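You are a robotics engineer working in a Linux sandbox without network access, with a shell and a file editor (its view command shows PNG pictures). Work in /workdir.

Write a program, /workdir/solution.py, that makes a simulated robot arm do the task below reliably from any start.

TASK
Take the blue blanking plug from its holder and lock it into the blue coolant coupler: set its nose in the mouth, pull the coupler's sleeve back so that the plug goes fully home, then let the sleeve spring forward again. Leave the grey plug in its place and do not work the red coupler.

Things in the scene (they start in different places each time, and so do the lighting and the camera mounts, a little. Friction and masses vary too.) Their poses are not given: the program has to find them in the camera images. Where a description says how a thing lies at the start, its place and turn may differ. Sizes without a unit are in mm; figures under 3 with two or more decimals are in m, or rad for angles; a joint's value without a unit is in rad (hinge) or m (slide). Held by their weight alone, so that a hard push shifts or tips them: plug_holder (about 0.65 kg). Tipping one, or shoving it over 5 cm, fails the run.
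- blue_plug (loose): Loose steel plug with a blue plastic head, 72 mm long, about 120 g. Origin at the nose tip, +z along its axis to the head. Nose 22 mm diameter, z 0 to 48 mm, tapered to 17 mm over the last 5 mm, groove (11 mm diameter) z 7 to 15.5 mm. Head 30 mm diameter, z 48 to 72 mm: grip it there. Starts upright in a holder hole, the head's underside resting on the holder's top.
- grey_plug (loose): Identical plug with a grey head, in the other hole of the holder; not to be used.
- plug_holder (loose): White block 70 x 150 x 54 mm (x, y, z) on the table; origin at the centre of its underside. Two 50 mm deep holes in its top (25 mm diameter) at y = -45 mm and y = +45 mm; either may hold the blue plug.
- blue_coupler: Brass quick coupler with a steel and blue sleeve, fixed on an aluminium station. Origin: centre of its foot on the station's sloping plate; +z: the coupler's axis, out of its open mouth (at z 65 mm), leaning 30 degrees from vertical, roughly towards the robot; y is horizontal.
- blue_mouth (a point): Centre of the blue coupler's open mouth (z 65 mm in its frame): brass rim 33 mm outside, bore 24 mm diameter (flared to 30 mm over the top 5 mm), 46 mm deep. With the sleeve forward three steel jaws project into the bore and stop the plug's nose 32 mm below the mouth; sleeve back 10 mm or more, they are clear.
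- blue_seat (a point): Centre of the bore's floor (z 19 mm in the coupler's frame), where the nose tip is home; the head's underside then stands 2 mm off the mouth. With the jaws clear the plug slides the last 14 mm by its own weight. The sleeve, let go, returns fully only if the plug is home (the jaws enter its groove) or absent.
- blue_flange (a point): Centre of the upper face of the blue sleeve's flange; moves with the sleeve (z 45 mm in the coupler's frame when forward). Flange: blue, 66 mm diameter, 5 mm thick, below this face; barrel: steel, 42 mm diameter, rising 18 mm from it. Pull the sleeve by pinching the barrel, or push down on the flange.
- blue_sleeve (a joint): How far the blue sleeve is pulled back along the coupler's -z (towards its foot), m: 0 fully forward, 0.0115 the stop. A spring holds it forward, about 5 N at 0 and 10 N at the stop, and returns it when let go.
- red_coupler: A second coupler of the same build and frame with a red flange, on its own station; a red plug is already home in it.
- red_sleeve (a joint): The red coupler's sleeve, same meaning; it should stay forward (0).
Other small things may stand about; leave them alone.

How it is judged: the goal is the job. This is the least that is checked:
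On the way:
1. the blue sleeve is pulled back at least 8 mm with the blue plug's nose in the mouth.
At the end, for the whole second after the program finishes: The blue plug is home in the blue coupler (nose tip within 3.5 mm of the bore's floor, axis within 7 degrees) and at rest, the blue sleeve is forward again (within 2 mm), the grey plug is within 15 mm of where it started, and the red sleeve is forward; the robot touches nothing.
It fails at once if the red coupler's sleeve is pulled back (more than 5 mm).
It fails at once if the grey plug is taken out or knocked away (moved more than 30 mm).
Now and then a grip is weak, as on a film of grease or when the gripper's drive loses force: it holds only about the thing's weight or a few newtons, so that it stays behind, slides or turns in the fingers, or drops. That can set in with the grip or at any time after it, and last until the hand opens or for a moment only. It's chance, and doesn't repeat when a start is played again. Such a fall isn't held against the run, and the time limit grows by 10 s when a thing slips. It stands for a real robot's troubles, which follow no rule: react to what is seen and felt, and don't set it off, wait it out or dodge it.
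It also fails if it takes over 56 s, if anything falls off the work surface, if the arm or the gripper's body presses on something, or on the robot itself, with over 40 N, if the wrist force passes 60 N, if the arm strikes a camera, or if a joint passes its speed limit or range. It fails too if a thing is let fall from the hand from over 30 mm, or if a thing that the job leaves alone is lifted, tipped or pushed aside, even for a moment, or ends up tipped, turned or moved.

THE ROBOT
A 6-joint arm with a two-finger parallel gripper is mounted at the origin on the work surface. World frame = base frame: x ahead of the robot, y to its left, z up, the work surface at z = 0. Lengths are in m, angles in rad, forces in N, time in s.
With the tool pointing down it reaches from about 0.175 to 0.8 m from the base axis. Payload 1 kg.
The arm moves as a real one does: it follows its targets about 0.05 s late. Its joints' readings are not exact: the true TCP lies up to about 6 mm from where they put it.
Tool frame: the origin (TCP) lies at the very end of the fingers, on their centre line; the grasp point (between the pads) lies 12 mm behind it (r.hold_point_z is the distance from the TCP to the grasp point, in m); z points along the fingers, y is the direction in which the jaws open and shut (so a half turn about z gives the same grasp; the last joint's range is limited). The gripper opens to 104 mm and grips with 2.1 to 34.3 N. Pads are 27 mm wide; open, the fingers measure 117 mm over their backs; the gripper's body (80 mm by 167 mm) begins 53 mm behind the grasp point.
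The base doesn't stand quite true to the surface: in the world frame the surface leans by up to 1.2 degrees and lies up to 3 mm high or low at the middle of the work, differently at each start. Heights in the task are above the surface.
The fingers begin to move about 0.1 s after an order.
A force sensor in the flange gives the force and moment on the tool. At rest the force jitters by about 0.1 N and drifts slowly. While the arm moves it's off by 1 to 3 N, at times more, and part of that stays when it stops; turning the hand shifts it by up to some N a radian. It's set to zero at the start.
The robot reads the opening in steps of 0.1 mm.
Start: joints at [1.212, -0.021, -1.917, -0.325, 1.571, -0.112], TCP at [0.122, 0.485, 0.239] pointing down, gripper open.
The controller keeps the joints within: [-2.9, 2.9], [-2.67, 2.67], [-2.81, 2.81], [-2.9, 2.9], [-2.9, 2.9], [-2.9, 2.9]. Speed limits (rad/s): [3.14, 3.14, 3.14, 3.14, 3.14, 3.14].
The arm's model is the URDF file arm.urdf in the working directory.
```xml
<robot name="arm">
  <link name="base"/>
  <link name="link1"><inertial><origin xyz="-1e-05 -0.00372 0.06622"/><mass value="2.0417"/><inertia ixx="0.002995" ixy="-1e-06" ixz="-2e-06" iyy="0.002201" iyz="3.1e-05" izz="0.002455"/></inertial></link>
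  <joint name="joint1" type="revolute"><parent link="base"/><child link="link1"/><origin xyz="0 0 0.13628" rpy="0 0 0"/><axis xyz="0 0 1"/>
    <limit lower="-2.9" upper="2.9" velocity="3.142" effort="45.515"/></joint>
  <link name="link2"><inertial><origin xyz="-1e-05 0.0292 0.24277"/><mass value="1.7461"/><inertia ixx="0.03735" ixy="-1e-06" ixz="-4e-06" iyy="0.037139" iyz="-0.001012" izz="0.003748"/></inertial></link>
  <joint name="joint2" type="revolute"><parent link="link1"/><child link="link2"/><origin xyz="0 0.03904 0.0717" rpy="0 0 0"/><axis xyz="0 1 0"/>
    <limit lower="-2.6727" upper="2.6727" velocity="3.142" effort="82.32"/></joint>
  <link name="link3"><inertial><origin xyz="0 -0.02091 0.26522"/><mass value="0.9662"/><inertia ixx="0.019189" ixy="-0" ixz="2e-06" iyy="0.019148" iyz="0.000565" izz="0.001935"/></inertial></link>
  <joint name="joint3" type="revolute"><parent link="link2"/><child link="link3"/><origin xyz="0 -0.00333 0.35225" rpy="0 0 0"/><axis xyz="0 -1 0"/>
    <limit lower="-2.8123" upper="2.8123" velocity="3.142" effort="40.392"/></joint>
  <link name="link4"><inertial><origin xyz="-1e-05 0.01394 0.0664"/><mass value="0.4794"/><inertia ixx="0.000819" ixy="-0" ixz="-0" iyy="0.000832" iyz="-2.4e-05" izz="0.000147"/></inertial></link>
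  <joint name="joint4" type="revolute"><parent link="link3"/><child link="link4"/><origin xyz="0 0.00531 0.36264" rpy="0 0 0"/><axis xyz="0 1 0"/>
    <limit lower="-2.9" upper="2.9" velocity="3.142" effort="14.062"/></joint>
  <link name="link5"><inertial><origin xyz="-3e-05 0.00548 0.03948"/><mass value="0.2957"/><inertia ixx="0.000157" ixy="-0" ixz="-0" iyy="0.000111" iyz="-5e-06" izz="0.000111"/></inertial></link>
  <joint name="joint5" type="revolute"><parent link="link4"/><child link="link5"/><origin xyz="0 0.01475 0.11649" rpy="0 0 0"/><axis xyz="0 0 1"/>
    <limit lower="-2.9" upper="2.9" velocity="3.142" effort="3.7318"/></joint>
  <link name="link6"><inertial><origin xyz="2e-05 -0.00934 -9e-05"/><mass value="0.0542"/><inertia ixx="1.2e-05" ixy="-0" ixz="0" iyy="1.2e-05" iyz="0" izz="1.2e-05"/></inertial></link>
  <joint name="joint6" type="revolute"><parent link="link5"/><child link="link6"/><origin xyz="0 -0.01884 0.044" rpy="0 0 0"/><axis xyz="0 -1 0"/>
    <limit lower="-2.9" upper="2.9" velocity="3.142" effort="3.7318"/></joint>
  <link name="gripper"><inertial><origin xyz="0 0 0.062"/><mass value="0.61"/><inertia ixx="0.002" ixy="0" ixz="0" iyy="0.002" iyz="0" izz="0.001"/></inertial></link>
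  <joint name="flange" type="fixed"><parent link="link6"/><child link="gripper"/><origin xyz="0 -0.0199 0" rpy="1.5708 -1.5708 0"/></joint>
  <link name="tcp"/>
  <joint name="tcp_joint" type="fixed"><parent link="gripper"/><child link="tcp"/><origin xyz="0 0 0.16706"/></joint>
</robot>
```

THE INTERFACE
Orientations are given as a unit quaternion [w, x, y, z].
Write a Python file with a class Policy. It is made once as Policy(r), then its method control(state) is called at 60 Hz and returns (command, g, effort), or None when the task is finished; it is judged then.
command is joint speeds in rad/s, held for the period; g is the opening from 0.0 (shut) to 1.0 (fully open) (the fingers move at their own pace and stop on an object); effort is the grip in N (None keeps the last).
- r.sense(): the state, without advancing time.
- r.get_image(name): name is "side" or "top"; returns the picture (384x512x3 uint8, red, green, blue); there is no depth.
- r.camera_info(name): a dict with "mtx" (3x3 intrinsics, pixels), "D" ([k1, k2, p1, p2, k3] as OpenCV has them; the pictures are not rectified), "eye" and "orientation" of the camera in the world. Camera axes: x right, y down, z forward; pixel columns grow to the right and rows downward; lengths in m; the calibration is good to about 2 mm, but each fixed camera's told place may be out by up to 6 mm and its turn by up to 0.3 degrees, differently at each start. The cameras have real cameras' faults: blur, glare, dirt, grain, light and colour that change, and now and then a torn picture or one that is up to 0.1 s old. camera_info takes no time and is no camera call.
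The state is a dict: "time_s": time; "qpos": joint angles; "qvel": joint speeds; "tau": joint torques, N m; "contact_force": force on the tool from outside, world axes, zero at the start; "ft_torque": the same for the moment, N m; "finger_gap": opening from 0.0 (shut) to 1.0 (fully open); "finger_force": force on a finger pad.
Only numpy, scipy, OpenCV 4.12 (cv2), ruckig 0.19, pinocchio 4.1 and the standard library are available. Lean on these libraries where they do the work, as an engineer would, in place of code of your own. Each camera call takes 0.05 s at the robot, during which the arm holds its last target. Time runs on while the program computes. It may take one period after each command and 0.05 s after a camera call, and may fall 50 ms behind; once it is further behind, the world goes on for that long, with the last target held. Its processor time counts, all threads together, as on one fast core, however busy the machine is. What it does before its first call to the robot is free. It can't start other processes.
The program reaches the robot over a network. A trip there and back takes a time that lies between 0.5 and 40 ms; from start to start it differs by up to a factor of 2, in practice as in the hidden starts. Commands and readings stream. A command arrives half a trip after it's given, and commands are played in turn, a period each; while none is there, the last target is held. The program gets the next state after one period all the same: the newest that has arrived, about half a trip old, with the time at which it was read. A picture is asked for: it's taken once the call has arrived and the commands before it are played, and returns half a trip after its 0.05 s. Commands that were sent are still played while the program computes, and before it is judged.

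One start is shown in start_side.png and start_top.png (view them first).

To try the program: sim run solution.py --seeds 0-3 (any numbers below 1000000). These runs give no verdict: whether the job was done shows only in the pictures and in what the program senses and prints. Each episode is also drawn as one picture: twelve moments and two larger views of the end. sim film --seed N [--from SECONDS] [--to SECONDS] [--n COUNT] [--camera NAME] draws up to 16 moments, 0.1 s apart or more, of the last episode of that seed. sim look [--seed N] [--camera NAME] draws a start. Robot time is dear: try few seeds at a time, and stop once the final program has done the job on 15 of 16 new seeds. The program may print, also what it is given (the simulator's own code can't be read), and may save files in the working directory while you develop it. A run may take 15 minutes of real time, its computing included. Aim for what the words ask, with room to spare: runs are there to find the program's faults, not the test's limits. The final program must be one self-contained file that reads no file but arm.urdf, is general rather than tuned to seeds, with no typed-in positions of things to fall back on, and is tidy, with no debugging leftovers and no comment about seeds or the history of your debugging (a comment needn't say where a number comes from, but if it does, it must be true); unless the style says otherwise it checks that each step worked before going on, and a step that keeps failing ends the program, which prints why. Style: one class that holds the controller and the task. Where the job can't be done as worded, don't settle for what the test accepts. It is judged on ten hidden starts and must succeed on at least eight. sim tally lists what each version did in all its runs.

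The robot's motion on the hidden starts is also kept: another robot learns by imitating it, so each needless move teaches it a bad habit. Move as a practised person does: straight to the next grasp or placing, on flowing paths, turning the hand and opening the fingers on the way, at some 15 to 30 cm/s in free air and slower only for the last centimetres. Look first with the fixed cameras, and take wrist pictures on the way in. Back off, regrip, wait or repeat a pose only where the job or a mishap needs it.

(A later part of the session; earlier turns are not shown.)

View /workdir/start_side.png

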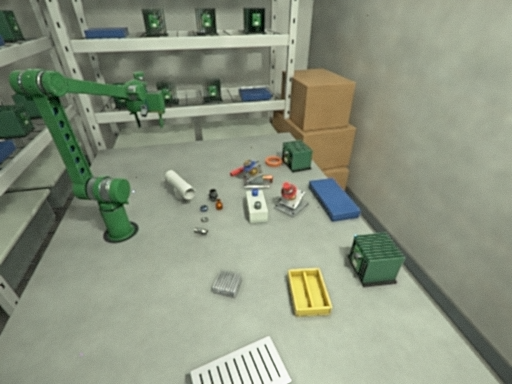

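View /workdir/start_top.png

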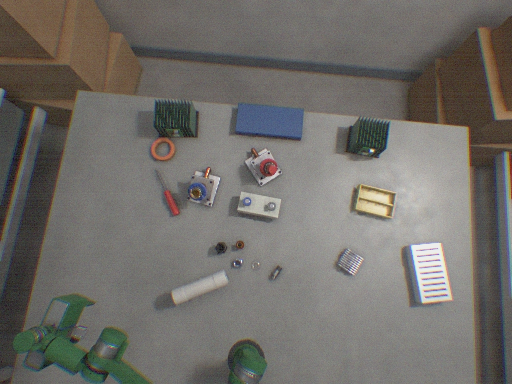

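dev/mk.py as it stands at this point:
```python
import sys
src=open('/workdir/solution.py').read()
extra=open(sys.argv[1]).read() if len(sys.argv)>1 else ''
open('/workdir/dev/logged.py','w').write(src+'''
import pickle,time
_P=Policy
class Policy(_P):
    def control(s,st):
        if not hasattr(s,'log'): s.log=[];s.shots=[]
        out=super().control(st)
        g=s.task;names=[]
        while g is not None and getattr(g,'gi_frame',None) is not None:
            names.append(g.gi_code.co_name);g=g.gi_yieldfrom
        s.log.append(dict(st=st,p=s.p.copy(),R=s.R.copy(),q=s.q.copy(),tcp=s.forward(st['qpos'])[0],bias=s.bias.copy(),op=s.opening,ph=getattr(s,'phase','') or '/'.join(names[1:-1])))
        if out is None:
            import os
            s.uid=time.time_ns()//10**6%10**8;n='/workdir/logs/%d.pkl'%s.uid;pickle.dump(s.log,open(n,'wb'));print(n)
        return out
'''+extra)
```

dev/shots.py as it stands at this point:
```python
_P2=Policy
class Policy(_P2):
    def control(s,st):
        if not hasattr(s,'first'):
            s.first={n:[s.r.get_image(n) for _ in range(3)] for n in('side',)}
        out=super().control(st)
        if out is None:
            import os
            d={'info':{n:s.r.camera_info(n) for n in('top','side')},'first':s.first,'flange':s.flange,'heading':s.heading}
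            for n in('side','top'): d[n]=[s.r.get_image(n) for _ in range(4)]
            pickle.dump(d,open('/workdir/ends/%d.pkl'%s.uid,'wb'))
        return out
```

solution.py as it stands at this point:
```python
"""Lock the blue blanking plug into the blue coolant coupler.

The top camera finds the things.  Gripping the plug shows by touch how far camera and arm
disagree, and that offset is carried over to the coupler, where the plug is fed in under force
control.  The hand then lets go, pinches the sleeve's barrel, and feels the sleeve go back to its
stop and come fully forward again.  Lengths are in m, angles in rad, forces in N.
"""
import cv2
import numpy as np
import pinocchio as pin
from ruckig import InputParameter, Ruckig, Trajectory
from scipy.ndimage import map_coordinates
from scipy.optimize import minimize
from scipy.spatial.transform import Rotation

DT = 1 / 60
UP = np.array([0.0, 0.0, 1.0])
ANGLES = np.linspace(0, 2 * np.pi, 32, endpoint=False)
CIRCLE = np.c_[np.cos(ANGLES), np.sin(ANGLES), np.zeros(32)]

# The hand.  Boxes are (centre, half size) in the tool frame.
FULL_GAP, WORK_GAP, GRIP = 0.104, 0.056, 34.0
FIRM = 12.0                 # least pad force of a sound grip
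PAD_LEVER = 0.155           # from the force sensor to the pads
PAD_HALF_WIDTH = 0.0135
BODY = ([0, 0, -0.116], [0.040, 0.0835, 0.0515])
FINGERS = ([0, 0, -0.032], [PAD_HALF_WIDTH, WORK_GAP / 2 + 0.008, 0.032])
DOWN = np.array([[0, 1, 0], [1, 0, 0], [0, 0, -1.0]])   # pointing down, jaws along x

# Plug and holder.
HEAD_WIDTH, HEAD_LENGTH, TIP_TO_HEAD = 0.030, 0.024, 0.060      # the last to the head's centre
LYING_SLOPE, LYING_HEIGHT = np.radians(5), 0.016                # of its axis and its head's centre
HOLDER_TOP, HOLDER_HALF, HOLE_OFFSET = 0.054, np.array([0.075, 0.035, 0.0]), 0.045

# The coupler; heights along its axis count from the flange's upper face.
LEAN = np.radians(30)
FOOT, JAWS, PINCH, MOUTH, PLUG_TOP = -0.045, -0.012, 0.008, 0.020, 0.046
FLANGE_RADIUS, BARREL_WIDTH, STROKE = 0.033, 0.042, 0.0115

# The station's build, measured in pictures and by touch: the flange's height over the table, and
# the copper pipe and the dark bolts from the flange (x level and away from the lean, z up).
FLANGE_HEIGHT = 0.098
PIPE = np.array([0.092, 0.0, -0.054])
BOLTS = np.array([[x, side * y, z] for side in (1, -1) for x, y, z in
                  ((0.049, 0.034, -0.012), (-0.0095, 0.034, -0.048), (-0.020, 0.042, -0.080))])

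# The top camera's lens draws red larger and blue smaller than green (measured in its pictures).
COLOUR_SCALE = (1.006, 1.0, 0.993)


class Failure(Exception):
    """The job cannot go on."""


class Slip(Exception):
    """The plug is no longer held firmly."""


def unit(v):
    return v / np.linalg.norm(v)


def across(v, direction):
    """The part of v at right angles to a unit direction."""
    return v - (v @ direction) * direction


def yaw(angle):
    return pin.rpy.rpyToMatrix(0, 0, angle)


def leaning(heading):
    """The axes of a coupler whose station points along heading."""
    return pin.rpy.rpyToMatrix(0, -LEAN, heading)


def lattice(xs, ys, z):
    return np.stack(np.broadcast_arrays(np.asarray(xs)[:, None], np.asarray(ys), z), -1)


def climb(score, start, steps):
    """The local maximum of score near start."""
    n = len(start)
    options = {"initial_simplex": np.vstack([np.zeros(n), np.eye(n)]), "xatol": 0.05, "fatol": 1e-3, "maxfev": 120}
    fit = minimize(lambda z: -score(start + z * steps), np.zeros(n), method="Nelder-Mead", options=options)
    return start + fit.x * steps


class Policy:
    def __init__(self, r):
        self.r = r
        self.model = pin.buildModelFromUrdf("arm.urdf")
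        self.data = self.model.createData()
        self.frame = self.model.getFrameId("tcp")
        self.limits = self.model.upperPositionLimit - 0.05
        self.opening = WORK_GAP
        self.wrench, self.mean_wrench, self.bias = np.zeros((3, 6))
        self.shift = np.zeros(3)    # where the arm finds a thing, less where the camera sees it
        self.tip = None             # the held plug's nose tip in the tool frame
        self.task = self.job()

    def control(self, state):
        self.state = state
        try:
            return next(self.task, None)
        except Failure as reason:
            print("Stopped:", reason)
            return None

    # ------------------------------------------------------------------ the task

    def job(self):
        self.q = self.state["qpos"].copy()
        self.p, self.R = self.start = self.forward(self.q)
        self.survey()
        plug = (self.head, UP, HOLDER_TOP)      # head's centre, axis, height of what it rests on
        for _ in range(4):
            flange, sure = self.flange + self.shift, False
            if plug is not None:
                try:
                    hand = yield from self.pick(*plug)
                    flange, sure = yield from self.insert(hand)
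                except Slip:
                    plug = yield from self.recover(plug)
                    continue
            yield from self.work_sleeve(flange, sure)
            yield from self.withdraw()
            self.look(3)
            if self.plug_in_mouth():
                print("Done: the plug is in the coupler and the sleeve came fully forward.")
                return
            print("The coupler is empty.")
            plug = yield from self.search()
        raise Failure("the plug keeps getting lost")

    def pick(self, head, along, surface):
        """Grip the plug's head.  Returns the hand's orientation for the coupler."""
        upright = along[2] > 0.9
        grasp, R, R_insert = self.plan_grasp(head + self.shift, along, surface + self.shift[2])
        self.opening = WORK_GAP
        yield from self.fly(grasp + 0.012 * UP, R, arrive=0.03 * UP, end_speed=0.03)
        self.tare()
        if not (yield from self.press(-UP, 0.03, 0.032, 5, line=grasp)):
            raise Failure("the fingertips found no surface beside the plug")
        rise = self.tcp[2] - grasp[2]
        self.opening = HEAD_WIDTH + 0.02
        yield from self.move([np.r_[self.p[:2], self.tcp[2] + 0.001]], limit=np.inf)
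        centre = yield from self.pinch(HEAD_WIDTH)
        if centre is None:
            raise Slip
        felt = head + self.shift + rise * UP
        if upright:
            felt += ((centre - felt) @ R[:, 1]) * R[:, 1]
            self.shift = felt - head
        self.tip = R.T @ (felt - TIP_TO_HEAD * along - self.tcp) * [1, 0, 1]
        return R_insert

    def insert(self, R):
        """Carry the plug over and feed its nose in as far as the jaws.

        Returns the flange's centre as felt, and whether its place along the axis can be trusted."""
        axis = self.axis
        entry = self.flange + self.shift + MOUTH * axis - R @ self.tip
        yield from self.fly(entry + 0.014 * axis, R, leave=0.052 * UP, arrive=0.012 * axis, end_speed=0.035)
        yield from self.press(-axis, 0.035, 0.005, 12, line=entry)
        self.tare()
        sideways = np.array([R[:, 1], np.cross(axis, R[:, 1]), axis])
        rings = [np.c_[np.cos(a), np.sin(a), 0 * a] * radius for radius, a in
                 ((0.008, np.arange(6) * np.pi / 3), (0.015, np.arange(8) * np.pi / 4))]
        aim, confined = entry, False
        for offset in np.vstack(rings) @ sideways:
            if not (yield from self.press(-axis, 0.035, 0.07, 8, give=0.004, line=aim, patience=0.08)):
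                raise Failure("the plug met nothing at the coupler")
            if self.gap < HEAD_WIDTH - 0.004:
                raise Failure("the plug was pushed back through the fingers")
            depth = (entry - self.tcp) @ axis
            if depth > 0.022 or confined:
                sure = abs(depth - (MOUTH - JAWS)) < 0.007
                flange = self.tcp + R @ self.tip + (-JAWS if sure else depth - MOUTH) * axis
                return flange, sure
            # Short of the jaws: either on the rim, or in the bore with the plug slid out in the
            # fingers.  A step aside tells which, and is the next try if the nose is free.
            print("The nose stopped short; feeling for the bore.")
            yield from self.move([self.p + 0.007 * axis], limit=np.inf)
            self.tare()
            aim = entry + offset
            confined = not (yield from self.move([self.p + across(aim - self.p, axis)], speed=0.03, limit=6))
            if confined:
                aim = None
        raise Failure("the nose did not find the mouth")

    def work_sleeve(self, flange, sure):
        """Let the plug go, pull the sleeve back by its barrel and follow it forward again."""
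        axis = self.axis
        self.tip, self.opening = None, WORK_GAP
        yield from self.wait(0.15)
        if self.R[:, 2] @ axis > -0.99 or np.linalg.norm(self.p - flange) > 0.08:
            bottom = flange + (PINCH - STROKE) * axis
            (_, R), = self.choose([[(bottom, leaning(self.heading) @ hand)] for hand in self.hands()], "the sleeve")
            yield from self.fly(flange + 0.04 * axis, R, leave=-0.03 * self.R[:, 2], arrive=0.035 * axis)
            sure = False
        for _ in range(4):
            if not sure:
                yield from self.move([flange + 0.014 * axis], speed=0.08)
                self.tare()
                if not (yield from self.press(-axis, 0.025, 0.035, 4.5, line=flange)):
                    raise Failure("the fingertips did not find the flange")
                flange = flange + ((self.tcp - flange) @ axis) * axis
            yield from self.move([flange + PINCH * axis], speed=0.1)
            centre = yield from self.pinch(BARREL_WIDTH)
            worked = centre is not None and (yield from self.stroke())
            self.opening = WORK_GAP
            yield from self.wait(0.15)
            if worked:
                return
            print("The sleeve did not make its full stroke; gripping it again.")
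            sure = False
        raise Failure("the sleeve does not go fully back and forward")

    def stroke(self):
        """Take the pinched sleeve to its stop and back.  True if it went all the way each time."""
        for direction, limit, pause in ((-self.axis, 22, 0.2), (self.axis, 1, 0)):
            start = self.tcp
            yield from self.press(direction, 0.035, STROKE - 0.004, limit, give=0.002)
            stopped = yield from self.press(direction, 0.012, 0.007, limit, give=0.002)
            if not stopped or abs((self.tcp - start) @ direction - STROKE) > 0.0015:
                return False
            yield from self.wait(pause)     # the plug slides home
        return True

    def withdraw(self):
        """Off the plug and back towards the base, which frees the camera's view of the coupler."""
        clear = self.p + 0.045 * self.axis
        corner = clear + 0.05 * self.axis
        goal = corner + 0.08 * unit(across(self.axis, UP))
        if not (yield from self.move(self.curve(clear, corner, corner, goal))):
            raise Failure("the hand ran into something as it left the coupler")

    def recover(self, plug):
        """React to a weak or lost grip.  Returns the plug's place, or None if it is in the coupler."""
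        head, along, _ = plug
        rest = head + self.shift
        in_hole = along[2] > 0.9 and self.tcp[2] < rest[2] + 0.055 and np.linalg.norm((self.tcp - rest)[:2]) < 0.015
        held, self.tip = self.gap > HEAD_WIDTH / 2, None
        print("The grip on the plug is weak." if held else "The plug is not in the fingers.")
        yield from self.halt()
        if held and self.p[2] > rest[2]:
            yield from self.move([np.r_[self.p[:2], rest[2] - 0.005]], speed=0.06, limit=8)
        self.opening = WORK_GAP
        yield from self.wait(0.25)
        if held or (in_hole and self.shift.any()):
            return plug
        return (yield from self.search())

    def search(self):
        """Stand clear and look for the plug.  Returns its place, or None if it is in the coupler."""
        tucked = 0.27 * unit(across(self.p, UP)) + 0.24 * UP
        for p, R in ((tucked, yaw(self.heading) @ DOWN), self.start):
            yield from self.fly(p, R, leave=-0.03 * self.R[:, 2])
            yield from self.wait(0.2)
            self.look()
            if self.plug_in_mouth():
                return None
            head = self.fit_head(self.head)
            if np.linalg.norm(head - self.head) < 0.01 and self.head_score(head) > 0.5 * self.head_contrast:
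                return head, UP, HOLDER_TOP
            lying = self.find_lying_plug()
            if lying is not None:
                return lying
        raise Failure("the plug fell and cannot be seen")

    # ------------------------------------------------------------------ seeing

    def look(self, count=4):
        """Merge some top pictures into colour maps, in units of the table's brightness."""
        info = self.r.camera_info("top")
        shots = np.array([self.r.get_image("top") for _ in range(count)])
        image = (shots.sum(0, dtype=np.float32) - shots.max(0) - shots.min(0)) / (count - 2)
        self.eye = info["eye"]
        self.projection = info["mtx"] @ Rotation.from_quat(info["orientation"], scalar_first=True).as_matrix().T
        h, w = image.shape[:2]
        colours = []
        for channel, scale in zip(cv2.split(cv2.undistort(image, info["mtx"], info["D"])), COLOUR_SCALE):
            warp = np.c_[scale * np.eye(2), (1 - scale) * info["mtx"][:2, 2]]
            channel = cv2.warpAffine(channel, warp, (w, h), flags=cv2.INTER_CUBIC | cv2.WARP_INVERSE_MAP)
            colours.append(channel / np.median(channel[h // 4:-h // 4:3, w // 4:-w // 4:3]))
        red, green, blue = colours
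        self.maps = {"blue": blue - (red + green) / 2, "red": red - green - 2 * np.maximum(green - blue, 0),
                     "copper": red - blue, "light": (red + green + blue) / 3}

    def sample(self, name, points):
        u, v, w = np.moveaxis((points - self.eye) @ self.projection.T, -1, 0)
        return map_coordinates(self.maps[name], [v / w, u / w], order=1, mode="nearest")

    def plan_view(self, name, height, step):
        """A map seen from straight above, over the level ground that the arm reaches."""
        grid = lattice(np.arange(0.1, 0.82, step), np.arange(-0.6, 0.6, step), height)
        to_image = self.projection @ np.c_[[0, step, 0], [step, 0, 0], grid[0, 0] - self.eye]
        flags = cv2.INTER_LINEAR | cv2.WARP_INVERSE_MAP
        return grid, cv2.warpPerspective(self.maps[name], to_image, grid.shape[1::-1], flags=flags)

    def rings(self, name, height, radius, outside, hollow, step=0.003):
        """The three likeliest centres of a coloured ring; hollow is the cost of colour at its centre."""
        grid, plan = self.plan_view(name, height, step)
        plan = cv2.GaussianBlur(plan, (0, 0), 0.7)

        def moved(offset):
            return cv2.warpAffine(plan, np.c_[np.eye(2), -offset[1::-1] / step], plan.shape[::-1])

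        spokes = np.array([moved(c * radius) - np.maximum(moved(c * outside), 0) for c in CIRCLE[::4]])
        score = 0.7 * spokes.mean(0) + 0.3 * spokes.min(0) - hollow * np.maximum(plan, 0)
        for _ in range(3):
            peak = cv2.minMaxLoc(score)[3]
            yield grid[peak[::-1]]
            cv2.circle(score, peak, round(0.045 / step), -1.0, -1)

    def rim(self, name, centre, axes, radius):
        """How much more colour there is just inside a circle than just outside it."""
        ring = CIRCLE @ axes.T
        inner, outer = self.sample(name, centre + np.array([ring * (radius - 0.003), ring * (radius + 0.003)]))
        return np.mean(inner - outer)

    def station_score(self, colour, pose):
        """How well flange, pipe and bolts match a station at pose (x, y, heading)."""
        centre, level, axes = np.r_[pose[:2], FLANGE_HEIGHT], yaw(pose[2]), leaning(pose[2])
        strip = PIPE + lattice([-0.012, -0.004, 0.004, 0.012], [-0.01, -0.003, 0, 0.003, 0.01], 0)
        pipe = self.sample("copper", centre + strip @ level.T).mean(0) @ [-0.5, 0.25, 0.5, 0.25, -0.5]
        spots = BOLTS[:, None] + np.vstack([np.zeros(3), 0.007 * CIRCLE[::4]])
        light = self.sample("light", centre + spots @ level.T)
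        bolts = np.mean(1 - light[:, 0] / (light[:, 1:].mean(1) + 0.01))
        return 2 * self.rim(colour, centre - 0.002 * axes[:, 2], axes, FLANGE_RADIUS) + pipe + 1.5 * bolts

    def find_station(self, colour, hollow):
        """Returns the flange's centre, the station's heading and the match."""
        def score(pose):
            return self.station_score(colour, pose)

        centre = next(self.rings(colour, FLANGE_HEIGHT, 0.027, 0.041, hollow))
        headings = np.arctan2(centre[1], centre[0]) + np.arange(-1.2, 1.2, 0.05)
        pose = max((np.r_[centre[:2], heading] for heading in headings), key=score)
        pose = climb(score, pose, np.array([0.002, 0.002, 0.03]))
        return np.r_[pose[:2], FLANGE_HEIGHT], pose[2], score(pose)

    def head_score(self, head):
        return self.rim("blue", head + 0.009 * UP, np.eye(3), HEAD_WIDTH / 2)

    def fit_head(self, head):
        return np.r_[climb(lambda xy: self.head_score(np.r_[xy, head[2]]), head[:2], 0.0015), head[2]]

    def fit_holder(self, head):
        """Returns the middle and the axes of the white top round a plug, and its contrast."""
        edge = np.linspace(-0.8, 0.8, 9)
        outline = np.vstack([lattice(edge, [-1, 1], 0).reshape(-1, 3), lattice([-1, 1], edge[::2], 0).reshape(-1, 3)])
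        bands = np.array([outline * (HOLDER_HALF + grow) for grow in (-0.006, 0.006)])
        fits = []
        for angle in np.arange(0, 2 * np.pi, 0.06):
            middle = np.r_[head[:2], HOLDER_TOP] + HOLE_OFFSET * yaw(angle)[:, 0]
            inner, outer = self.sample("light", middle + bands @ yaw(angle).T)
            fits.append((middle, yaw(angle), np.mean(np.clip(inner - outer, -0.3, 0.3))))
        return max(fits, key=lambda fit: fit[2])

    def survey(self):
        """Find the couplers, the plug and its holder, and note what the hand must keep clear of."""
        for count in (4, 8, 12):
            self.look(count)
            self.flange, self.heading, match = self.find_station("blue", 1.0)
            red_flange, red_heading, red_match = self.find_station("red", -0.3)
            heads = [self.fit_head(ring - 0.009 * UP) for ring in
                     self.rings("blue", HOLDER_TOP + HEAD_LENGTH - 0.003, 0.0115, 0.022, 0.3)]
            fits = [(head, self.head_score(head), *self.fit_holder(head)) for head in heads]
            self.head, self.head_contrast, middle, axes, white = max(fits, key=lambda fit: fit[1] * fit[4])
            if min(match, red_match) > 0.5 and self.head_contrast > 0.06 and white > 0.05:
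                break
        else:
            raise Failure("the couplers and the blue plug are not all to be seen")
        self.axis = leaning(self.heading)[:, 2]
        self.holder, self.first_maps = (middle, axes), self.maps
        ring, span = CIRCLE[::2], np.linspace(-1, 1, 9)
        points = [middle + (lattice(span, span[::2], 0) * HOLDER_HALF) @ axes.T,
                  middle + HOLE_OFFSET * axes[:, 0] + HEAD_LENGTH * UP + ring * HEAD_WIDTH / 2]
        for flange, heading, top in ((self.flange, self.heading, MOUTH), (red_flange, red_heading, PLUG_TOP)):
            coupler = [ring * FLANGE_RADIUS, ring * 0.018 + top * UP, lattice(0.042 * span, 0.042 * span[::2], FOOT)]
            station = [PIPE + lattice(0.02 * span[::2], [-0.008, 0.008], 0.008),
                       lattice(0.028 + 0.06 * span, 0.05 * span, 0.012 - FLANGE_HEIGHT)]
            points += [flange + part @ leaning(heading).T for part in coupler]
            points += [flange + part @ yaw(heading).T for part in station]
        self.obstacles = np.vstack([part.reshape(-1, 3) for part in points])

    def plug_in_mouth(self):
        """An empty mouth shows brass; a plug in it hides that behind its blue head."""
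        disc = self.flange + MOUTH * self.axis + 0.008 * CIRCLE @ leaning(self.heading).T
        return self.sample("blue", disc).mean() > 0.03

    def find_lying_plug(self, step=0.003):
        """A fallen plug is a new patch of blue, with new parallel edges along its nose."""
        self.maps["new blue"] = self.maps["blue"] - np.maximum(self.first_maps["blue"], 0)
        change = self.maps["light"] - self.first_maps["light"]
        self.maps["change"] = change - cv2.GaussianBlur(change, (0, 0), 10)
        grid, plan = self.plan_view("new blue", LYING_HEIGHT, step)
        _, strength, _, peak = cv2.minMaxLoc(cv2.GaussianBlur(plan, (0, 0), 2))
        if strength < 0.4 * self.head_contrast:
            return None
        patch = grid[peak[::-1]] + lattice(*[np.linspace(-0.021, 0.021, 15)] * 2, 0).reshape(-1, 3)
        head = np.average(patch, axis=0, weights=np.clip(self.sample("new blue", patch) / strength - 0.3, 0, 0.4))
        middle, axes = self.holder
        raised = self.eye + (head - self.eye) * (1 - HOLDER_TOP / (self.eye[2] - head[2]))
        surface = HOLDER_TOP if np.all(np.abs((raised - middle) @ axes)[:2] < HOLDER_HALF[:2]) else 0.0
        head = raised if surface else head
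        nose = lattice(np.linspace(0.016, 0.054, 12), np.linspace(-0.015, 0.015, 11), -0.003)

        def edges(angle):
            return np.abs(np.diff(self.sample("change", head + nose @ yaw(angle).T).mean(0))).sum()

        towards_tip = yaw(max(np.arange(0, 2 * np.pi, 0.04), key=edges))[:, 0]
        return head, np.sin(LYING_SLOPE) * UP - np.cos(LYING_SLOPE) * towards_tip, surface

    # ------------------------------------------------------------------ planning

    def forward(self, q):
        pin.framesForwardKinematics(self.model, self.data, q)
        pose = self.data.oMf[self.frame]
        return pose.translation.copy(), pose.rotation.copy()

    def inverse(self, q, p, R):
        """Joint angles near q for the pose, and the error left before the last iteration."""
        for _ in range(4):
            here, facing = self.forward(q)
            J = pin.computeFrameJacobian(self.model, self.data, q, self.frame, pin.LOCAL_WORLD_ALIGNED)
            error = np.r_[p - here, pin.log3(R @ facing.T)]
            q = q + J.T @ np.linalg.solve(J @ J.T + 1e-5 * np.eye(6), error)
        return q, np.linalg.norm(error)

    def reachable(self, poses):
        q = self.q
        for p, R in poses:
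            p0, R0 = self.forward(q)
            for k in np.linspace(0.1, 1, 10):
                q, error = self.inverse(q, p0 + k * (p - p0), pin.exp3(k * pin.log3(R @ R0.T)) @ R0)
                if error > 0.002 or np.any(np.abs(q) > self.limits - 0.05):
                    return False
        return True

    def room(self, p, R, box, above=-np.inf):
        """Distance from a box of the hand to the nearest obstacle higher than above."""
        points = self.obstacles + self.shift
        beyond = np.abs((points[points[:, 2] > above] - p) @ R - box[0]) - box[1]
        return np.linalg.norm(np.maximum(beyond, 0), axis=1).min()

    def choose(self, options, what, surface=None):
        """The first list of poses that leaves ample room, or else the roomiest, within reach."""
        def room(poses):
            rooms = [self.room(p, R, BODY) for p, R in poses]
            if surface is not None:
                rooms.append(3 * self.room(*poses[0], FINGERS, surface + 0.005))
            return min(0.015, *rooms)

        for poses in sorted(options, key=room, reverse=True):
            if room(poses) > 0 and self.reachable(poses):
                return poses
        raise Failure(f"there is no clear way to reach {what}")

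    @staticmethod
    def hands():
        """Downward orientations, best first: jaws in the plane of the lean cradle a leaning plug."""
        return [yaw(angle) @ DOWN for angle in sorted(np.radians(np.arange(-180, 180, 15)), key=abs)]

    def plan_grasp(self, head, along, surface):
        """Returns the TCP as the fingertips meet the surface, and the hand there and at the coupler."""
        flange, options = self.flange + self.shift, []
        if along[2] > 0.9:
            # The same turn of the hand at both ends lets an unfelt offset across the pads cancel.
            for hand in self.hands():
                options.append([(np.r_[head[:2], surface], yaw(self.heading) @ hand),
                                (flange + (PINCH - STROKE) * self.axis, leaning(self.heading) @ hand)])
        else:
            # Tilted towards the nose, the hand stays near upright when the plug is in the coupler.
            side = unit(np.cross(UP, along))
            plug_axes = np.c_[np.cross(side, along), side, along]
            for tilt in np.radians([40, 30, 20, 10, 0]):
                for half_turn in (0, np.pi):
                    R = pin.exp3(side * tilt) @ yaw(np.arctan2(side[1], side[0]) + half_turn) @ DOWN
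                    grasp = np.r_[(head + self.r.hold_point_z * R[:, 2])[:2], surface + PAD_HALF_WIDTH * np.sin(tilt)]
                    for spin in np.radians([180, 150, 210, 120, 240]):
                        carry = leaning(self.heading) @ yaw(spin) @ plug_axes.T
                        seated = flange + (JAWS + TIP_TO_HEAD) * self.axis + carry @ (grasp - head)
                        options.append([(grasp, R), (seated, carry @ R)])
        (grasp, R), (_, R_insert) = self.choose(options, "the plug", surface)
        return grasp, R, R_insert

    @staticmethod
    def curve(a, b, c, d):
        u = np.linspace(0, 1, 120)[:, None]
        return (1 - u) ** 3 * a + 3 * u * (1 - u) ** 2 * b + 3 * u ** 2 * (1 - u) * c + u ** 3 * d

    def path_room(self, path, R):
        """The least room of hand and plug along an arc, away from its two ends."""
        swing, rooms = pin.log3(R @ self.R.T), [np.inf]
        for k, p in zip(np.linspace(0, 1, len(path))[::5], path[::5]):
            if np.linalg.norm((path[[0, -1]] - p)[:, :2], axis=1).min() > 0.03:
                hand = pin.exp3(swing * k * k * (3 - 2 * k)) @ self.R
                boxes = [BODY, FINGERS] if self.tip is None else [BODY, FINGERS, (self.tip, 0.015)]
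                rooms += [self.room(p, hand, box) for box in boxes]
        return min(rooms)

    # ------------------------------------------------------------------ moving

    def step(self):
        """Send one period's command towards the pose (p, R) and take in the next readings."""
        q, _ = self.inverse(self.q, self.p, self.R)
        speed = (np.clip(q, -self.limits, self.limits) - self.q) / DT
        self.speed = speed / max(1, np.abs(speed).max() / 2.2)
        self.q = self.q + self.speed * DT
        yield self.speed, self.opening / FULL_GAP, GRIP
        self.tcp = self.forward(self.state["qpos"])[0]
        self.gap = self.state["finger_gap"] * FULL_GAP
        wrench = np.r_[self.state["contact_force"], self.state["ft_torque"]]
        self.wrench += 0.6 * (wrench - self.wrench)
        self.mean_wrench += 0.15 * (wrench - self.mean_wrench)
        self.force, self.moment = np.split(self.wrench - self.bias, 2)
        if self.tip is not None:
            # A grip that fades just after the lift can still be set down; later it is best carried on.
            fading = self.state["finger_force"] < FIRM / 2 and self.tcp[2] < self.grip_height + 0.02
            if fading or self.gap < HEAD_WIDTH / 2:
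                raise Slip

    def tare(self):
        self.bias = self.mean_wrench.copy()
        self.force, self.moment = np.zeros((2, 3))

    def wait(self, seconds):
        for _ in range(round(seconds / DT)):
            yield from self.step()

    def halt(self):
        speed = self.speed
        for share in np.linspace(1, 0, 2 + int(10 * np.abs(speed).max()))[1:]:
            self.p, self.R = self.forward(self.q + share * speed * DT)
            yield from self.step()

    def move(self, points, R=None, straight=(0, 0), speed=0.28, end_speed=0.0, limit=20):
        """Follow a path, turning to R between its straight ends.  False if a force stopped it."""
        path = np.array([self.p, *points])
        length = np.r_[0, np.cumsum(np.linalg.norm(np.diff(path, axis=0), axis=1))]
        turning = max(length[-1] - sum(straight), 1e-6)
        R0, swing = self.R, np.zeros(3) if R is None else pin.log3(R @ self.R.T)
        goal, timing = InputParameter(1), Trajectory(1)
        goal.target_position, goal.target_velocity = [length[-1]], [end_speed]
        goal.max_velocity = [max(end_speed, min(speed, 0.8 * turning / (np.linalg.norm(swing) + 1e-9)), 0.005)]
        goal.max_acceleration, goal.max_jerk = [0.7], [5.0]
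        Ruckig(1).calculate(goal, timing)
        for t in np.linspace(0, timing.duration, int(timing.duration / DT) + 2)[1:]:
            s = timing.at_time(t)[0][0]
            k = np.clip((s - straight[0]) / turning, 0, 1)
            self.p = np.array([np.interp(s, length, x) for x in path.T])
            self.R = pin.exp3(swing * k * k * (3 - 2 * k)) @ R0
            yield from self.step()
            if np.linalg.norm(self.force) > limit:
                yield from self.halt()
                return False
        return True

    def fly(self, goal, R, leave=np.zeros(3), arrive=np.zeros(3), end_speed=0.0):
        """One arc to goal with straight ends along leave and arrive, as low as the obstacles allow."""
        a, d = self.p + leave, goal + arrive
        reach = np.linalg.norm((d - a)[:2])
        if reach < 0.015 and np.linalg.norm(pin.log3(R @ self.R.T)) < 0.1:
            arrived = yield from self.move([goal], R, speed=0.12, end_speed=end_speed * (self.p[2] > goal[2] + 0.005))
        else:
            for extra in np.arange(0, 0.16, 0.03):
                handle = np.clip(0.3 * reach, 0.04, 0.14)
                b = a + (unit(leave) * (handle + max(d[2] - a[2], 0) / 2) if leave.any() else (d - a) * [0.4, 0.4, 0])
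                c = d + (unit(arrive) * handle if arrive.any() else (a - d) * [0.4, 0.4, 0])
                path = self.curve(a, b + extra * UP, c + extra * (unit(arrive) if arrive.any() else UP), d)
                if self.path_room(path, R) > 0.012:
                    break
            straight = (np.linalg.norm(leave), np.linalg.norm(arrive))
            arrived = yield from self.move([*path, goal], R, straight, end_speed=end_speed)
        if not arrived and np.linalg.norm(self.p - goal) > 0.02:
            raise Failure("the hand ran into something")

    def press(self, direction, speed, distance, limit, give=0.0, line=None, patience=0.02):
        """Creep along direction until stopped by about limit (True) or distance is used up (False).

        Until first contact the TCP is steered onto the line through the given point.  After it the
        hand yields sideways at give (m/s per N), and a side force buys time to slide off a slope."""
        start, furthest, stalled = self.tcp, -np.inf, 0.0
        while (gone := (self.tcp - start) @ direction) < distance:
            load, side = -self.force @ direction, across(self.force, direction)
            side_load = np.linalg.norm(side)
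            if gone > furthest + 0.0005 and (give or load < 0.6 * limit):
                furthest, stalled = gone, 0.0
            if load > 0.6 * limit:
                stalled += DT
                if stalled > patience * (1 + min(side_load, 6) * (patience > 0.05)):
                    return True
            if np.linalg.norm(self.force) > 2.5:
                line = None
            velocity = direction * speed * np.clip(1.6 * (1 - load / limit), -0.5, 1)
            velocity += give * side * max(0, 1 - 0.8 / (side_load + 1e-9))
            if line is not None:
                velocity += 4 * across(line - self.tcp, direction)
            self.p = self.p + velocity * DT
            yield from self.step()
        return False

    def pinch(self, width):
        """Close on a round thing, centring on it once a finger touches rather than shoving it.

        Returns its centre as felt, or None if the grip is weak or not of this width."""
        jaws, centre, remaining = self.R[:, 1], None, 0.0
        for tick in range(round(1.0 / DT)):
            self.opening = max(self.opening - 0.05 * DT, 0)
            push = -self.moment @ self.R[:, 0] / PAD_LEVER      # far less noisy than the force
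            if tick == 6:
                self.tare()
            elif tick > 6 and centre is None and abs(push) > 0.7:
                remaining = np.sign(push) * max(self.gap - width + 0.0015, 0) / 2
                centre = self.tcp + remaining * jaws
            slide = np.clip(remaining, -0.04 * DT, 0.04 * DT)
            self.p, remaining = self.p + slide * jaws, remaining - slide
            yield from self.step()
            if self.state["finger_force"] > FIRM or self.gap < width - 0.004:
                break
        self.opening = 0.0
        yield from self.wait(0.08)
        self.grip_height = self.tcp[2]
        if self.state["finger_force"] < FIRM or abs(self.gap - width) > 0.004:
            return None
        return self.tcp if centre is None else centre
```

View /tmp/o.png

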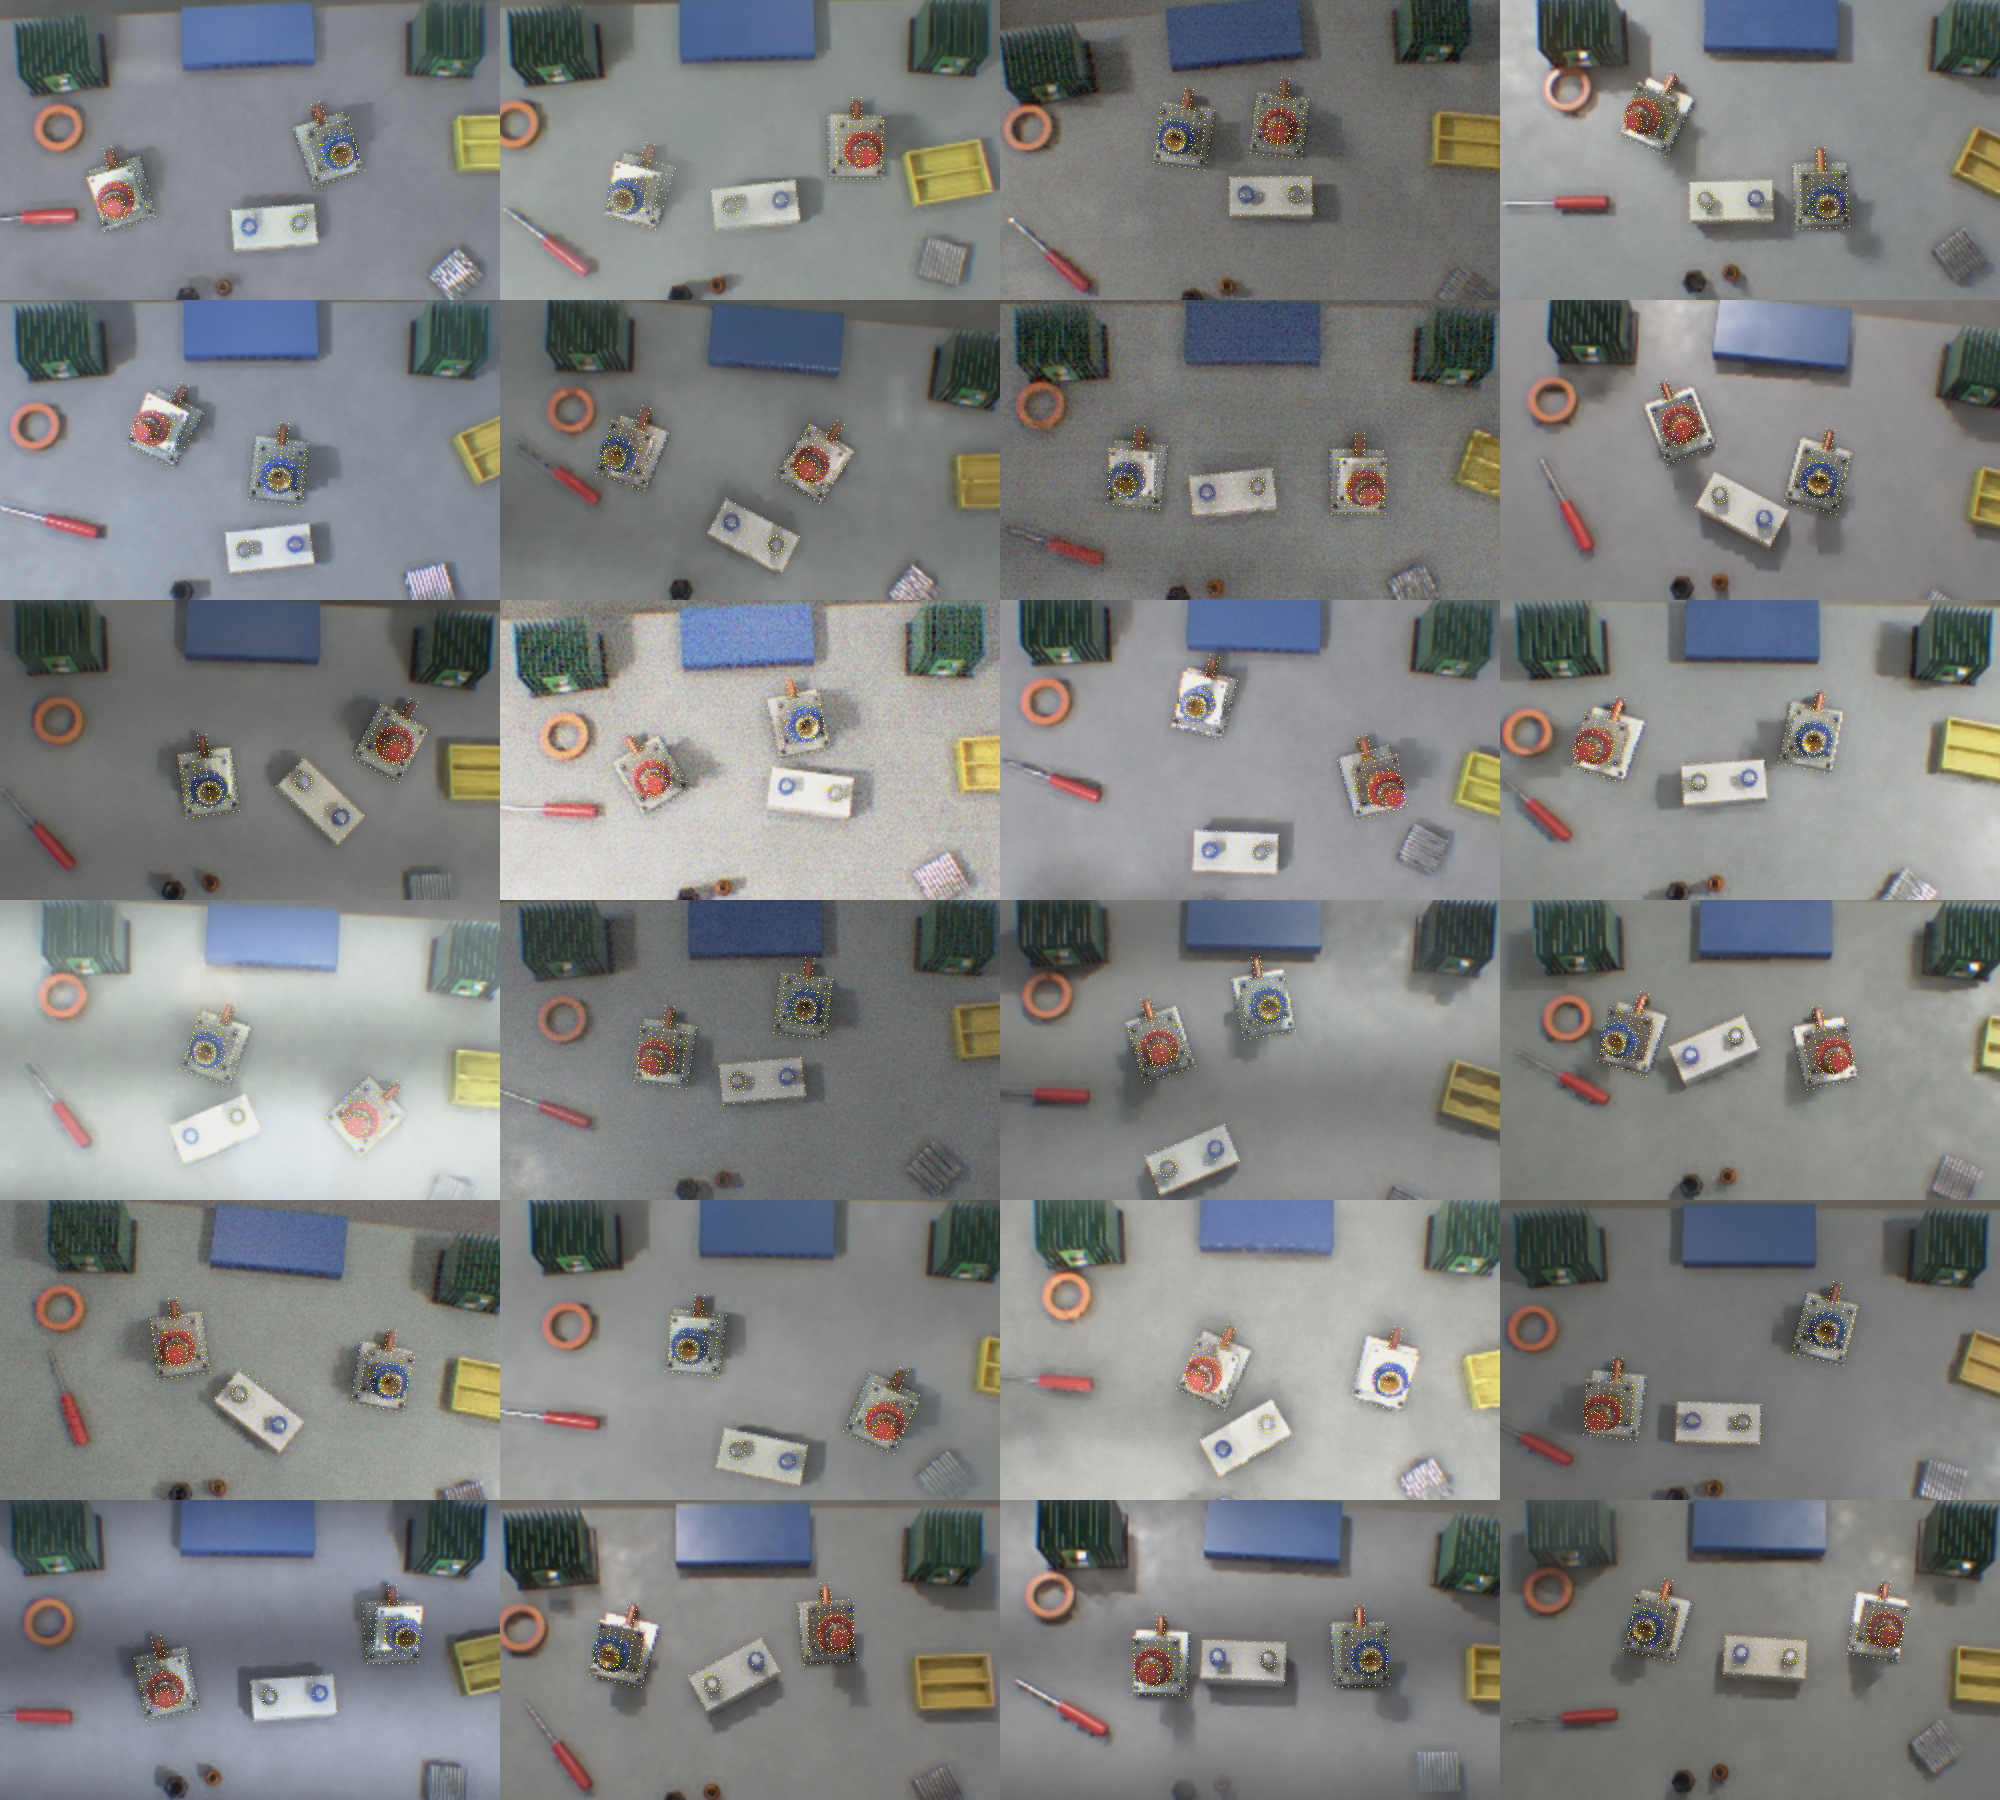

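```bash
cd /workdir; sed -i 's/self.head_contrast > 0.06 and white > 0.05/self.head_contrast > 0.08 and white > 0.1/' solution.py
cat > dev/shots.py <<'E'
_P2=Policy
class Policy(_P2):
    def insert(s,R):
        f,sure=yield from super().insert(R)
        print('t %.1f shift'%s.state['time_s'],(s.shift*1e3).round(1),'tip',(s.tip*1e3).round(1),'nose err (coupler)',(leaning(s.heading).T@(s.tcp+R@s.tip-s.flange-s.shift-JAWS*s.axis)*1e3).round(1),sure)
        return f,sure
    def plug_in_mouth(s):
        print('mouth blue %.2f'%s.sample('blue',s.flange + MOUTH * s.axis + 0.008 * CIRCLE @ leaning(s.heading).T).mean())
        return super().plug_in_mouth()
    def find_lying_plug(s):
        out=super().find_lying_plug();print('lying',out)
        pickle.dump(dict(maps=s.maps,first=s.first_maps,eye=s.eye,projection=s.projection,out=out,holder=s.holder,hc=s.head_contrast),open('/workdir/data/lying%d.pkl'%(time.time_ns()//10**6%10**8),'wb'))
        return out
    def control(s,st):
        if not hasattr(s,'first'):
            s.first={n:[s.r.get_image(n) for _ in range(2)] for n in('side',)}
        out=super().control(st)
        if out is None:
            d={'info':{n:s.r.camera_info(n) for n in('top','side')},'first':s.first,'flange':s.flange,'heading':s.heading}
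            for n in('side','top'): d[n]=[s.r.get_image(n) for _ in range(3)]
            pickle.dump(d,open('/workdir/ends/%d.pkl'%s.uid,'wb'))
        return out
E
python dev/mk.py dev/shots.py; sim run dev/logged.py --seeds 2,5,9 || true
```

```text
seed 2: ran (13.61 s)
  peaks (forces smoothed over 0.04 s; joint_speed as a share of its limit): {'wrist_N': 18.59, 'joint_speed': 0.43}
  printed:
    t 7.9 shift [-5.2 -1.4 -1.4] tip [-0.8 -0.  49.8] nose err (coupler) [ 0.7 -0.2  4.4] True
    mouth blue 0.35
    Done: the plug is in the coupler and the sleeve came fully forward.
    /workdir/logs/14050636.pkl
seed 5: ran (13.64 s)
  peaks (forces smoothed over 0.04 s; joint_speed as a share of its limit): {'wrist_N': 20.4, 'joint_speed': 0.49}
  printed:
    t 8.0 shift [ 2.6 -1.9 -2.4] tip [-0.  -0.  51.1] nose err (coupler) [-1.   0.8  1.7] True
    mouth blue 0.30
    Done: the plug is in the coupler and the sleeve came fully forward.
    /workdir/logs/14050701.pkl
seed 9: ran (16.77 s)
  peaks (forces smoothed over 0.04 s; joint_speed as a share of its limit): {'wrist_N': 19.78, 'joint_speed': 0.41}
  printed:
    The plug is not in the fingers.
    t 11.1 shift [ 0.8  0.4 -0.9] tip [-0.4  0.  50.1] nose err (coupler) [-3.4  2.8  2. ] True
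    mouth blue 0.26
    Done: the plug is in the coupler and the sleeve came fully forward.
    /workdir/logs/14079305.pkl
seed 2 drawn, picture: /workdir/pics/film_37_2.png
seed 5 drawn, picture: /workdir/pics/film_37_5.png
seed 9 drawn, picture: /workdir/pics/film_37_9.png
3 run
```

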